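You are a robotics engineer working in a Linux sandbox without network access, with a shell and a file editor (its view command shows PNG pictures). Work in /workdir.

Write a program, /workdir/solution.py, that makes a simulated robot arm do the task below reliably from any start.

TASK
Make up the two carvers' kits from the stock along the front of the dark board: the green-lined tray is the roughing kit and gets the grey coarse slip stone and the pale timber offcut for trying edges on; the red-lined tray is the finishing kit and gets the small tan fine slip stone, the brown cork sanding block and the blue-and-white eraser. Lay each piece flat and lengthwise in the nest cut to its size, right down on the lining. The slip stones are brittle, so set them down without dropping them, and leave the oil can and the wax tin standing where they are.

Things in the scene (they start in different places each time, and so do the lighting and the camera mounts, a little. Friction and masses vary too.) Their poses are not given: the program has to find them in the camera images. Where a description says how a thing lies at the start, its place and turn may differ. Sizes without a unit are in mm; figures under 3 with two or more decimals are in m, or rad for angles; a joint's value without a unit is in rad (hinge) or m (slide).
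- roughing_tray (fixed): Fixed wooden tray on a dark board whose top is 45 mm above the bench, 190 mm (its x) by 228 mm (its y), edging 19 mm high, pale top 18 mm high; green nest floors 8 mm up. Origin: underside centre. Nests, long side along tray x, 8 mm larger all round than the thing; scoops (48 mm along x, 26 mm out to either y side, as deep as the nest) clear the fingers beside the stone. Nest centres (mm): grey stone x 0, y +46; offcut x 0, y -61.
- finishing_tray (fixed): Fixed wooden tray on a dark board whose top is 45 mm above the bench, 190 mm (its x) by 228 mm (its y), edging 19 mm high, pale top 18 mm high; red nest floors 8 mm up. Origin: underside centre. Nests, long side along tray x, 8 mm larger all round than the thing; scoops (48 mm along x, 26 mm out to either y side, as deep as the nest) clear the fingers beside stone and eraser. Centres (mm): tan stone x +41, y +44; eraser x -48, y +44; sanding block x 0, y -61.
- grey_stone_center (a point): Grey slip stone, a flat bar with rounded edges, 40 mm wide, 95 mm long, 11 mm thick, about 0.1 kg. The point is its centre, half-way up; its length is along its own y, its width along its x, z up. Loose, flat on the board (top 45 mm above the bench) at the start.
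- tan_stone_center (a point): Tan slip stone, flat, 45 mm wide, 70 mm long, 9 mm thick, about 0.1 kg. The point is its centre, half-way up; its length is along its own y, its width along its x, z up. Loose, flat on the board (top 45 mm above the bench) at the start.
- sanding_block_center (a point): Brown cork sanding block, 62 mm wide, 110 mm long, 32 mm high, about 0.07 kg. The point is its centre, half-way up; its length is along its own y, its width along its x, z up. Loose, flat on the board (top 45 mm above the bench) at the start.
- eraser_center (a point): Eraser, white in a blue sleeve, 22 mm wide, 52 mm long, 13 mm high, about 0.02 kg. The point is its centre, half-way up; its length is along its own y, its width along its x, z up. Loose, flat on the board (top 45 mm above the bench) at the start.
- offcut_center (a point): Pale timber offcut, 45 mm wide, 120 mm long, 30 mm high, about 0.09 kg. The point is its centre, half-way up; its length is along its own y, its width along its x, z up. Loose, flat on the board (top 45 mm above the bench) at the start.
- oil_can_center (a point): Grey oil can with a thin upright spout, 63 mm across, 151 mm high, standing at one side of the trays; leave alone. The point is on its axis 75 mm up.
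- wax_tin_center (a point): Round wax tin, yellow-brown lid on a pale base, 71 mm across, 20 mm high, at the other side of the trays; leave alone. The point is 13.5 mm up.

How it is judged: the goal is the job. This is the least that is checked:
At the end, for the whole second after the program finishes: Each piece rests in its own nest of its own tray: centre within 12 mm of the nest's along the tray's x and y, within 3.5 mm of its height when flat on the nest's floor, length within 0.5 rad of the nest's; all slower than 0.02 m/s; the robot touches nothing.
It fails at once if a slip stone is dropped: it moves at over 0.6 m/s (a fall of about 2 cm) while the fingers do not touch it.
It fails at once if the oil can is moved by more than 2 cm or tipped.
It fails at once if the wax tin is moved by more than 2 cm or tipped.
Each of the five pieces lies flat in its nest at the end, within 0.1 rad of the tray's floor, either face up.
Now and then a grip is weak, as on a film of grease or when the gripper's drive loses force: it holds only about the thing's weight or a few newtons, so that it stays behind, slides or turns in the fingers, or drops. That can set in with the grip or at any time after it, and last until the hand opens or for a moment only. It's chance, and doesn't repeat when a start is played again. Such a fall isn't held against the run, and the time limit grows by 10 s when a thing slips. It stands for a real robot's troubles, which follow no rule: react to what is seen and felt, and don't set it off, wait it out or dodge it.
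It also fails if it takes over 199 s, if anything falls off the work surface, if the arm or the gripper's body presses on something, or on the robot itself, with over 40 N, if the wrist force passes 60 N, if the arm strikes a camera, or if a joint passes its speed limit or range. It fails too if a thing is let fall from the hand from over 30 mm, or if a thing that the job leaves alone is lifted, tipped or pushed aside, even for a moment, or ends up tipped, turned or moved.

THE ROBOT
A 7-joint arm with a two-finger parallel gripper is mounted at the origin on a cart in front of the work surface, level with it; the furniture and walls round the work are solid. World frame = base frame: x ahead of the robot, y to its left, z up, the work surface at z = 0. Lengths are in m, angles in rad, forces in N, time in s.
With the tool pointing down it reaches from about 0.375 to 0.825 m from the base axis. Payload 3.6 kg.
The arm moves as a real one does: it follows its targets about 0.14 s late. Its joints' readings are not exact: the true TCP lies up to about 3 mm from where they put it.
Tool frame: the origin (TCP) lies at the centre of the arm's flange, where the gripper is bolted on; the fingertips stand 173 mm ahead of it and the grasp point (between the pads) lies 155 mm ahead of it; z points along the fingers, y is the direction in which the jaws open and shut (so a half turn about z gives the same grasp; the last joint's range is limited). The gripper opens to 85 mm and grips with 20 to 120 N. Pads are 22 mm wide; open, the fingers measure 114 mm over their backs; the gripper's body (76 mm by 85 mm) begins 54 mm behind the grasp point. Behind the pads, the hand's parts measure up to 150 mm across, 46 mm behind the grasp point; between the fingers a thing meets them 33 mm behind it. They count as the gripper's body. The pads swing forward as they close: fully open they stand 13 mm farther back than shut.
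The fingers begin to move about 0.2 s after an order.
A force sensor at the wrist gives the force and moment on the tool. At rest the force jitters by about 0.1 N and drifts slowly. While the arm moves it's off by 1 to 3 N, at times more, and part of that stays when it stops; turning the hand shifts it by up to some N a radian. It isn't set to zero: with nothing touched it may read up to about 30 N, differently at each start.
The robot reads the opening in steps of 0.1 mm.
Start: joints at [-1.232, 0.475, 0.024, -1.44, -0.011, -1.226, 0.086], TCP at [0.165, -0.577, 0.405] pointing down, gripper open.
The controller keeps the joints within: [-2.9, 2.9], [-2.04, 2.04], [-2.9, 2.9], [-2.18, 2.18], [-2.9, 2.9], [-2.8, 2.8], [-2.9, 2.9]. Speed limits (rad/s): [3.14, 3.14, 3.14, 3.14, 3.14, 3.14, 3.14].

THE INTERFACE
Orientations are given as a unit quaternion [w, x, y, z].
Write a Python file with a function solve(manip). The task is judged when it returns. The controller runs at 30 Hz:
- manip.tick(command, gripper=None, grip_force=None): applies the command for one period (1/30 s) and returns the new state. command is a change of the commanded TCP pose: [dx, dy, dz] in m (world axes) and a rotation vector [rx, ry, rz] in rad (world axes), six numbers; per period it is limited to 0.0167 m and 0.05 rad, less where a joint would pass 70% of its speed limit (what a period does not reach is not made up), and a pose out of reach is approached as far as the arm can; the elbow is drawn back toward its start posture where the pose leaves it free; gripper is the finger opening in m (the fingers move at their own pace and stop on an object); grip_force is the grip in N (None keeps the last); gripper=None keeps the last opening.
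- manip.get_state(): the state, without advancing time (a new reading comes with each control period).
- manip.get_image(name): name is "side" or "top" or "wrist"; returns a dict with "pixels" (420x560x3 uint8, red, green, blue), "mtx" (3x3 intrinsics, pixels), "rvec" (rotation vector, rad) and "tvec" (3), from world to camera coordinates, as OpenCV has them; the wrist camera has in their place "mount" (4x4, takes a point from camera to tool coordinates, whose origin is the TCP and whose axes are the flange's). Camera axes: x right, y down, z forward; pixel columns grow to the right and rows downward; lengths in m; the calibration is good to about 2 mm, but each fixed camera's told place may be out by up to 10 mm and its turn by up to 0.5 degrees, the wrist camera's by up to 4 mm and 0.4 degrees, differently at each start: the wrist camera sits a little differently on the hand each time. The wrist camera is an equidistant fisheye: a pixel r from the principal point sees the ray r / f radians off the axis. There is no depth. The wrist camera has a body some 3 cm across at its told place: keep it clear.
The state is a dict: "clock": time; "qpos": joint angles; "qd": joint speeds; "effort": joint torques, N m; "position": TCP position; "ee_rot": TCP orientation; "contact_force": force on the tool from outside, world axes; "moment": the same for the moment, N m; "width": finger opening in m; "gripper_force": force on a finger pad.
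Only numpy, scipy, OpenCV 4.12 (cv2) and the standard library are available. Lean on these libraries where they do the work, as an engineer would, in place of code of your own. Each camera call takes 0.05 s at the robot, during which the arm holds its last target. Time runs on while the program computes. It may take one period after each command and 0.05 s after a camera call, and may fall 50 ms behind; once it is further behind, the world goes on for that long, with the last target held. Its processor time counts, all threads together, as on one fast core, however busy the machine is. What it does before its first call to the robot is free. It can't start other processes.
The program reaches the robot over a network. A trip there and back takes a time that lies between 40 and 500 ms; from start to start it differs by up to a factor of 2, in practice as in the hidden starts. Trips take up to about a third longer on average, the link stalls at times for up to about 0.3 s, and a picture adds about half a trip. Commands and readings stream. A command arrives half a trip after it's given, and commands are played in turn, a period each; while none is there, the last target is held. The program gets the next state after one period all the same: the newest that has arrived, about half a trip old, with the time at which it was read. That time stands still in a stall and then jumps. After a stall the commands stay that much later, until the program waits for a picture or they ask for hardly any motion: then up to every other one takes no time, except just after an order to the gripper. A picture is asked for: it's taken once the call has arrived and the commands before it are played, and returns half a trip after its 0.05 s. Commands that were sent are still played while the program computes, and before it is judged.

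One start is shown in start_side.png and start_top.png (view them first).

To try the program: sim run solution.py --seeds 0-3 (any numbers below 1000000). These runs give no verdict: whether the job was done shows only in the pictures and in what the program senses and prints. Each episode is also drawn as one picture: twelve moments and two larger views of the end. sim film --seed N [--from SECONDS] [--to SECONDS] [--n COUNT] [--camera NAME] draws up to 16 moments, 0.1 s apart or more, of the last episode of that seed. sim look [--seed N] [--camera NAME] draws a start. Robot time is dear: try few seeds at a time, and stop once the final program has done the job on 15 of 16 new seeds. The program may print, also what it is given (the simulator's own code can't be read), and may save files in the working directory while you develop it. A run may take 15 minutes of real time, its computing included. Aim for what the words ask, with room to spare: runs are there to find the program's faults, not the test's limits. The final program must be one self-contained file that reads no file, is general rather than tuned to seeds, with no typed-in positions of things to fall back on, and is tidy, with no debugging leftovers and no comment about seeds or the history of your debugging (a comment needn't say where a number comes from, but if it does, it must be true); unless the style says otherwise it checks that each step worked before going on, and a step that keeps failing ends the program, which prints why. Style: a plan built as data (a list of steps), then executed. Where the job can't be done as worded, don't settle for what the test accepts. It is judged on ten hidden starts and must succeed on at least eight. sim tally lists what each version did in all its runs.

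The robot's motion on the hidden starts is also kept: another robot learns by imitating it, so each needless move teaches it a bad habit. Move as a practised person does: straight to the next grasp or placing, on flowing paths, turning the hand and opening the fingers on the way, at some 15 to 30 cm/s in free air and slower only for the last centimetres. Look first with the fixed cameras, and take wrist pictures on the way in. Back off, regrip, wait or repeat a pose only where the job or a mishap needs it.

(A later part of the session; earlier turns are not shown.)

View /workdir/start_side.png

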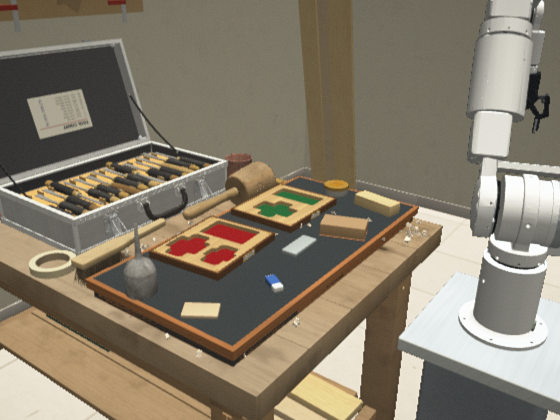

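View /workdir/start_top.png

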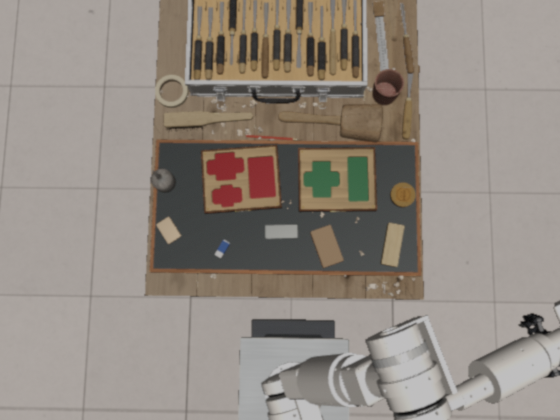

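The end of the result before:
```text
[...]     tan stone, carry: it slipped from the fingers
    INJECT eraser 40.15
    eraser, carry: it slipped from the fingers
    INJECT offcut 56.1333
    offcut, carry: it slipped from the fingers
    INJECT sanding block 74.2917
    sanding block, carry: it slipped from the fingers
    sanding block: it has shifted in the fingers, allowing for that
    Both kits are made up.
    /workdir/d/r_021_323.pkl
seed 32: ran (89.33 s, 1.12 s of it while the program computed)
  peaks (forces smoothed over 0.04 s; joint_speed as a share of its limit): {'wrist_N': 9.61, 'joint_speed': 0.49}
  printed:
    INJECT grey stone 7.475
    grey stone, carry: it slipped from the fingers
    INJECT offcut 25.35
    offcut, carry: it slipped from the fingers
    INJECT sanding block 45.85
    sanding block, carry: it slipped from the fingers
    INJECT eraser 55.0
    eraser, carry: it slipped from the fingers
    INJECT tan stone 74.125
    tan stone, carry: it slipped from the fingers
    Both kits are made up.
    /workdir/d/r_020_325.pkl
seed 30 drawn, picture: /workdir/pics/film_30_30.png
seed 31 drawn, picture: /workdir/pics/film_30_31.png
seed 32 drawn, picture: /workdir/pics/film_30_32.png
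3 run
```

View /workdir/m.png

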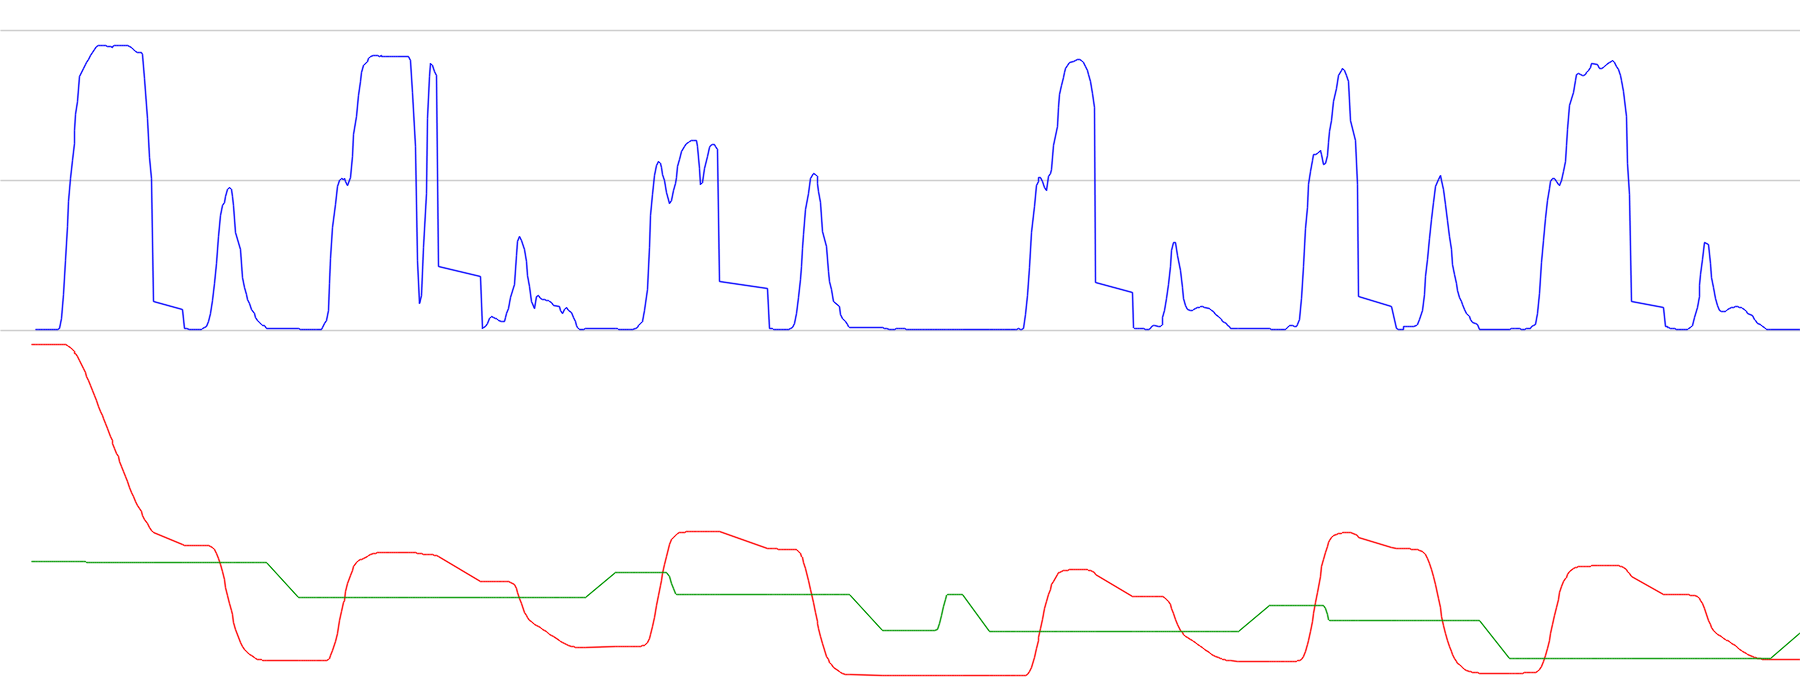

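```bash
cd /workdir; sim run solution.py --seeds 1000-1007 | tee f1.txt | grep -v "printed\|drawn" | cut -c1-200; cat > ends.py <<'E'
import re,sys,cv2,numpy as np
o=[]
for s,f in re.findall(r'seed (\d+) drawn, picture: (\S+)',open(sys.argv[1]).read()):
    im=cv2.imread(f);w=im[675:,:600];t=cv2.resize(im[785:985,730:1060],(742,450),interpolation=cv2.INTER_CUBIC)
    o.append(cv2.resize(cv2.putText(np.hstack([w,t]),s,(5,50),0,1,(0,255,255),2),None,fx=.75,fy=.75,interpolation=cv2.INTER_AREA))
o+=[o[0]*0]*(len(o)%2)
cv2.imwrite('m.png',np.vstack([np.hstack(o[i:i+2]) for i in range(0,len(o),2)]))
E
python3 ends.py f1.txt
```

View /workdir/m.png

```text
seed 1000: ran (50.91 s, 0.24 s of it while the program computed)
  peaks (forces smoothed over 0.04 s; joint_speed as a share of its limit): {'wrist_N': 20.41, 'joint_speed': 0.47}
    eraser: it has shifted in the fingers, allowing for that
    Both kits are made up.
seed 1001: ran (50.76 s, 0.14 s of it while the program computed)
  peaks (forces smoothed over 0.04 s; joint_speed as a share of its limit): {'wrist_N': 17.38, 'joint_speed': 0.38}
    Both kits are made up.
seed 1002: ran (58.22 s, 0.15 s of it while the program computed)
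  peaks (forces smoothed over 0.04 s; joint_speed as a share of its limit): {'wrist_N': 13.61, 'joint_speed': 0.45}
    offcut: the grip feels weak, gripping again
    Both kits are made up.
seed 1003: ran (55.68 s, 0.14 s of it while the program computed)
  peaks (forces smoothed over 0.04 s; joint_speed as a share of its limit): {'wrist_N': 29.45, 'joint_speed': 0.42}
    sanding block: the grip feels weak, gripping again
    Both kits are made up.
seed 1004: ran (50.29 s, 0.14 s of it while the program computed)
  peaks (forces smoothed over 0.04 s; joint_speed as a share of its limit): {'wrist_N': 9.62, 'joint_speed': 0.4}
    grey stone: it has shifted in the fingers, allowing for that
    Both kits are made up.
seed 1005: ran (56.37 s, 0.13 s of it while the program computed)
  peaks (forces smoothed over 0.04 s; joint_speed as a share of its limit): {'wrist_N': 9.75, 'joint_speed': 0.38}
    Both kits are made up.
seed 1006: ran (52.84 s, 0.15 s of it while the program computed)
  peaks (forces smoothed over 0.04 s; joint_speed as a share of its limit): {'wrist_N': 11.34, 'joint_speed': 0.37}
    Both kits are made up.
seed 1007: ran (58.25 s, 0.25 s of it while the program computed)
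  peaks (forces smoothed over 0.04 s; joint_speed as a share of its limit): {'wrist_N': 26.48, 'joint_speed': 0.38}
    tan stone, carry: it slipped from the fingers
    Both kits are made up.
8 run
```

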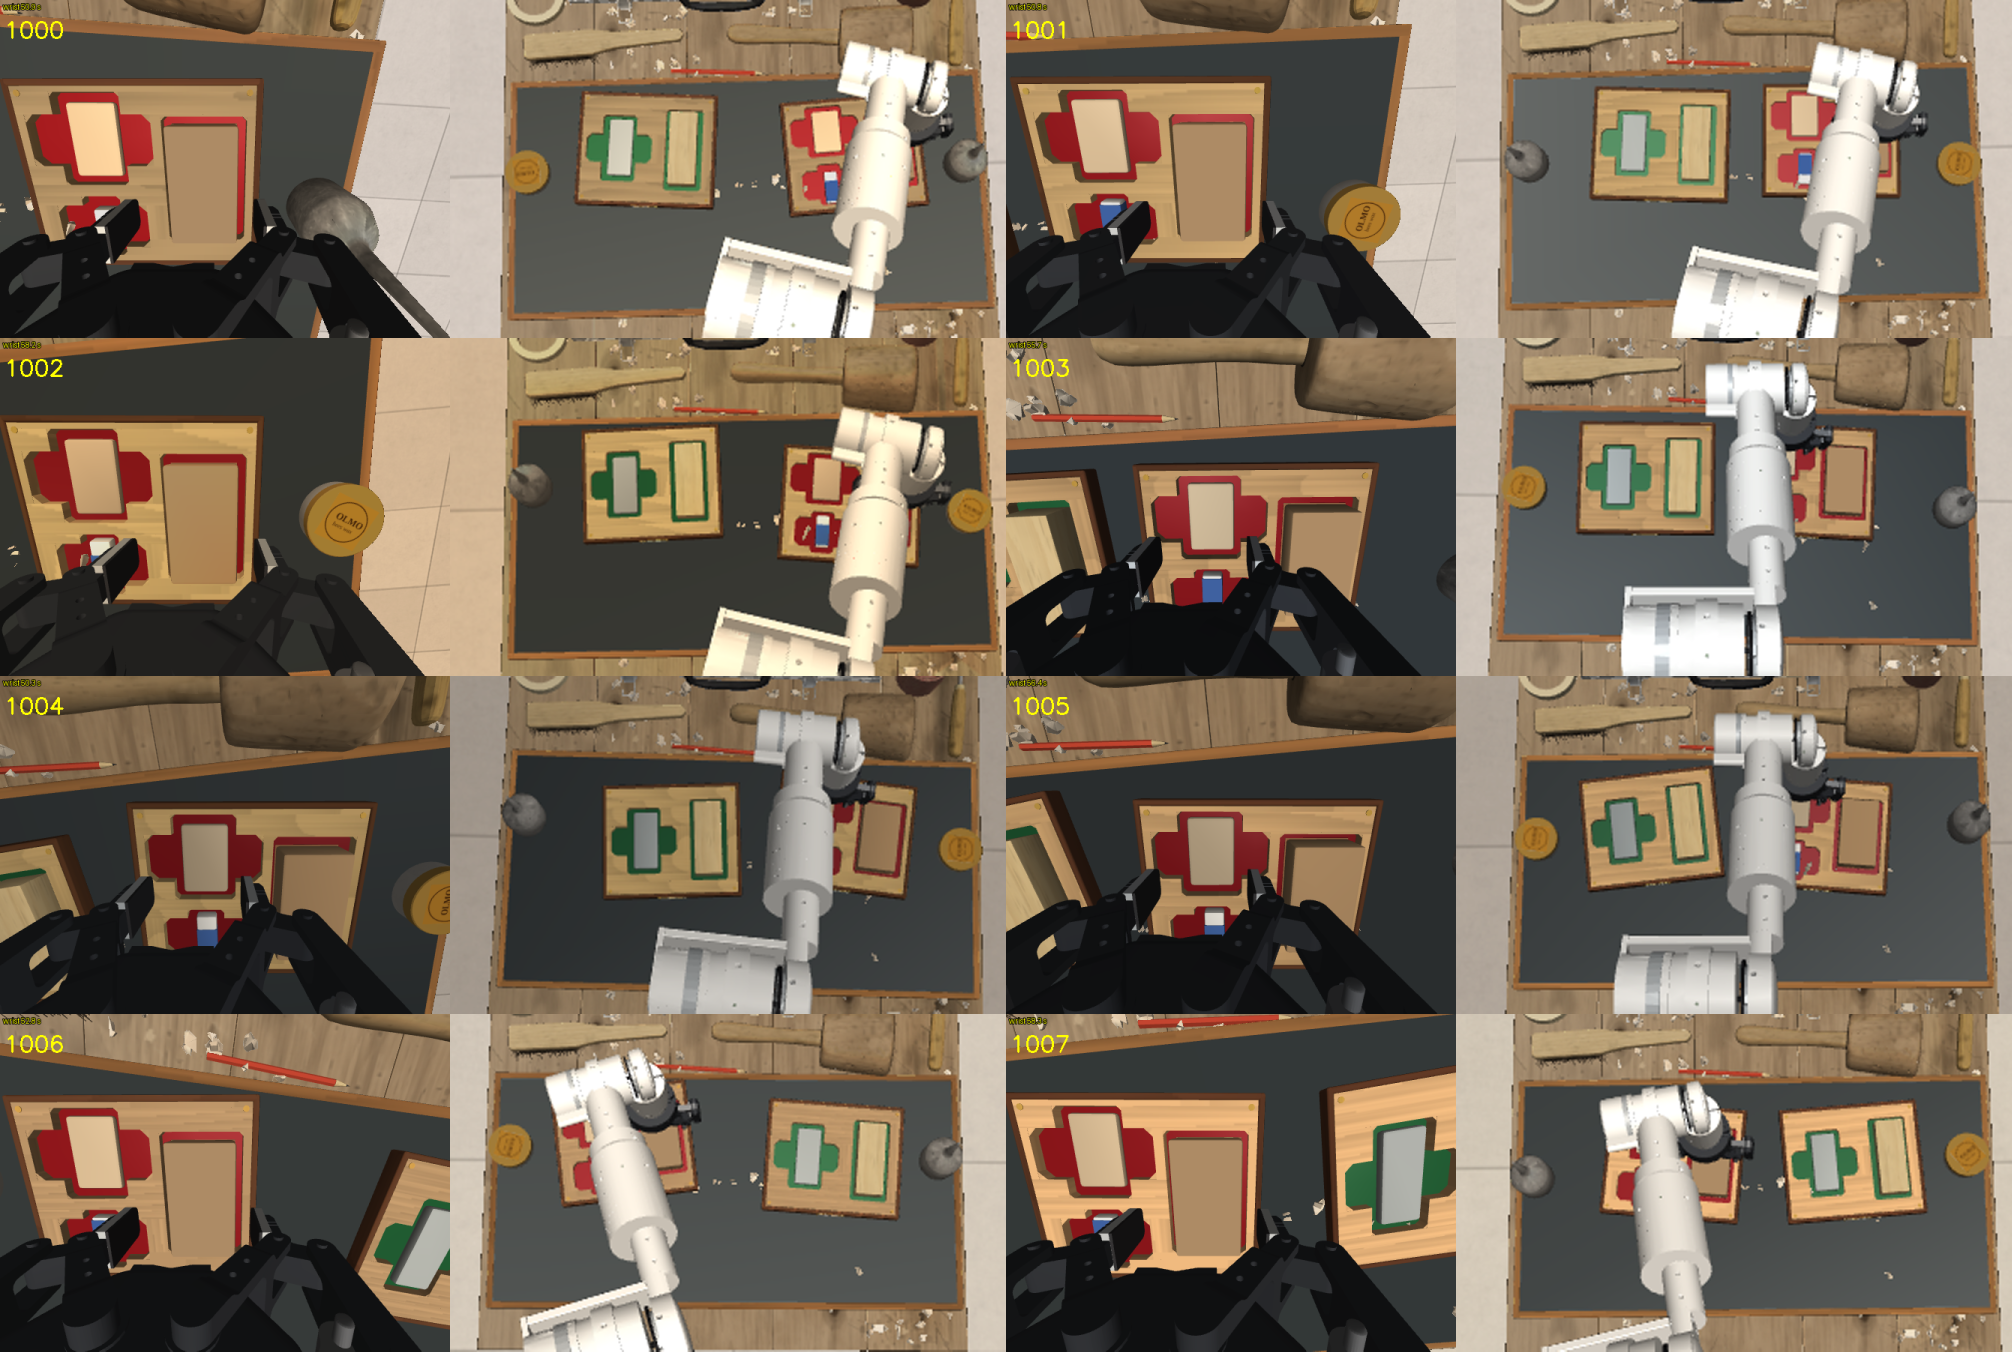

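```bash
cd /workdir; md5sum solution.py; sim run solution.py --seeds 1008-1015 | tee f2.txt | grep -v "drawn" | cut -c1-260; python3 ends.py f2.txt
```

```text
1adbd2274d0633422db08a81e42534ab  solution.py
seed 1008: ran (54.81 s, 0.13 s of it while the program computed)
  peaks (forces smoothed over 0.04 s; joint_speed as a share of its limit): {'wrist_N': 21.27, 'joint_speed': 0.44}
  printed:
    Both kits are made up.
seed 1009: ran (54.66 s, 0.14 s of it while the program computed)
  peaks (forces smoothed over 0.04 s; joint_speed as a share of its limit): {'wrist_N': 12.43, 'joint_speed': 0.41}
  printed:
    tan stone: the grip feels weak, gripping again
    Both kits are made up.
seed 1010: ran (52.13 s, 0.16 s of it while the program computed)
  peaks (forces smoothed over 0.04 s; joint_speed as a share of its limit): {'wrist_N': 15.44, 'joint_speed': 0.45}
  printed:
    sanding block: it has shifted in the fingers, allowing for that
    Both kits are made up.
seed 1011: ran (55.14 s, 0.21 s of it while the program computed)
  peaks (forces smoothed over 0.04 s; joint_speed as a share of its limit): {'wrist_N': 13.54, 'joint_speed': 0.44}
  printed:
    Both kits are made up.
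seed 1012: ran (50.58 s, 0.27 s of it while the program computed)
  peaks (forces smoothed over 0.04 s; joint_speed as a share of its limit): {'wrist_N': 14.57, 'joint_speed': 0.42}
  printed:
    Both kits are made up.
seed 1013: ran (54.83 s, 0.14 s of it while the program computed)
  peaks (forces smoothed over 0.04 s; joint_speed as a share of its limit): {'wrist_N': 19.12, 'joint_speed': 0.44}
  printed:
    Both kits are made up.
seed 1014: ran (51.2 s, 0.14 s of it while the program computed)
  peaks (forces smoothed over 0.04 s; joint_speed as a share of its limit): {'wrist_N': 16.85, 'joint_speed': 0.43}
  printed:
    Both kits are made up.
seed 1015: ran (49.17 s, 0.15 s of it while the program computed)
  peaks (forces smoothed over 0.04 s; joint_speed as a share of its limit): {'wrist_N': 10.57, 'joint_speed': 0.47}
  printed:
    Both kits are made up.
8 run
```

View /workdir/m.png

```bash
cd /workdir; sim tally 2>&1 | cut -c1-300 | tail -60; grep -n -i "seed\|debug\|open(\|DBG\|^import\|^from" solution.py; wc -l solution.py
```

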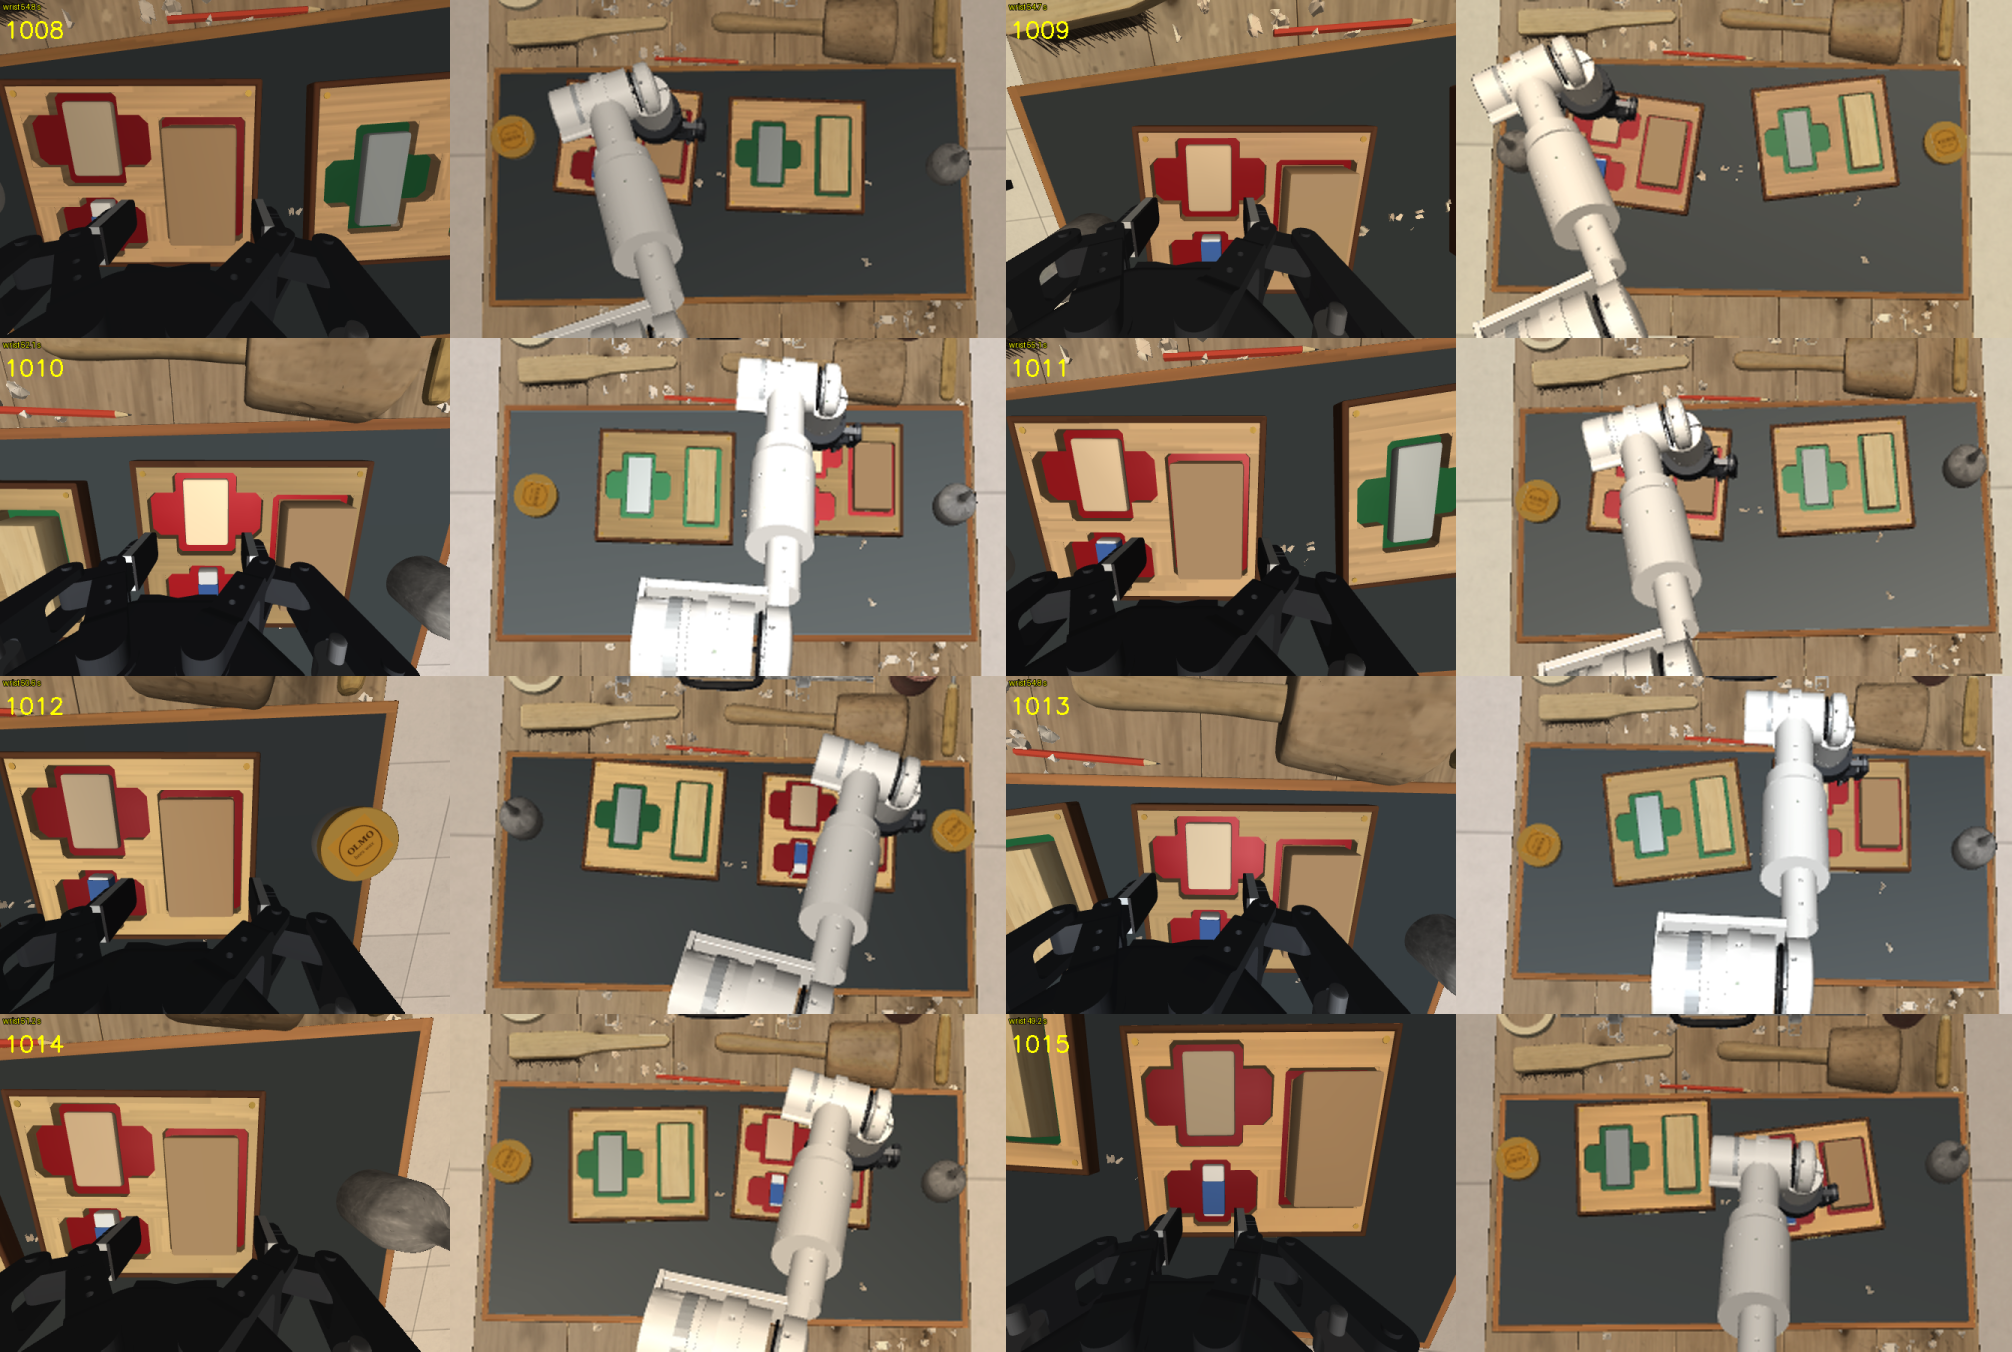

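```text
versions 1-1: 6 runs
version 2, probe1.py: 1 runs, on seeds 1; peak wrist force 28 N, highest fall 0 mm, largest shift of a thing to be left alone 0 mm
version 3, dev.py: 1 runs, on seeds 1; peak wrist force 24 N, highest fall 0 mm, largest shift of a thing to be left alone 0 mm
version 4, dev.py: 4 runs, on seeds 2-5; peak wrist force 18 N, highest fall 1 mm, largest shift of a thing to be left alone 0 mm
version 5, dev.py: 2 runs, on seeds 6-7; peak wrist force 17 N, highest fall 35 mm, largest shift of a thing to be left alone 0 mm
version 6, dev.py: 3 runs, on seeds 6-8; peak wrist force 55 N, highest fall 36 mm, largest shift of a thing to be left alone 0 mm
version 7, dev.py: 1 runs, on seeds 9; peak wrist force 44 N, highest fall 18 mm, largest shift of a thing to be left alone 0 mm
version 8, dev.py: 1 runs, on seeds 8; peak wrist force 7 N, highest fall 19 mm, largest shift of a thing to be left alone 0 mm
version 9, dev.py: 1 runs, on seeds 8; peak wrist force 16 N, highest fall 19 mm, largest shift of a thing to be left alone 0 mm
version 10, dev.py: 1 runs, on seeds 10; peak wrist force 17 N, highest fall 6 mm, largest shift of a thing to be left alone 0 mm
version 11, dev.py: 6 runs, on seeds 20-25; peak wrist force 20 N, highest fall 0 mm, largest shift of a thing to be left alone 0 mm
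version 12, dev.py: 3 runs, on seeds 30-32; peak wrist force 23 N, highest fall 32 mm, largest shift of a thing to be left alone 0 mm
version 13, solution.py as it stands: 16 runs, on seeds 1000-1015; peak wrist force 29 N, highest fall 0 mm, largest shift of a thing to be left alone 0 mm
10:from collections import Counter, namedtuple
11:from dataclasses import dataclass, replace
12:from itertools import permutations, product
14:import cv2
15:import numpy as np
16:from scipy.optimize import least_squares, linear_sum_assignment, linprog
17:from scipy.spatial.transform import Rotation
468:    cv2.setRNGSeed(0)
1208 solution.py
```

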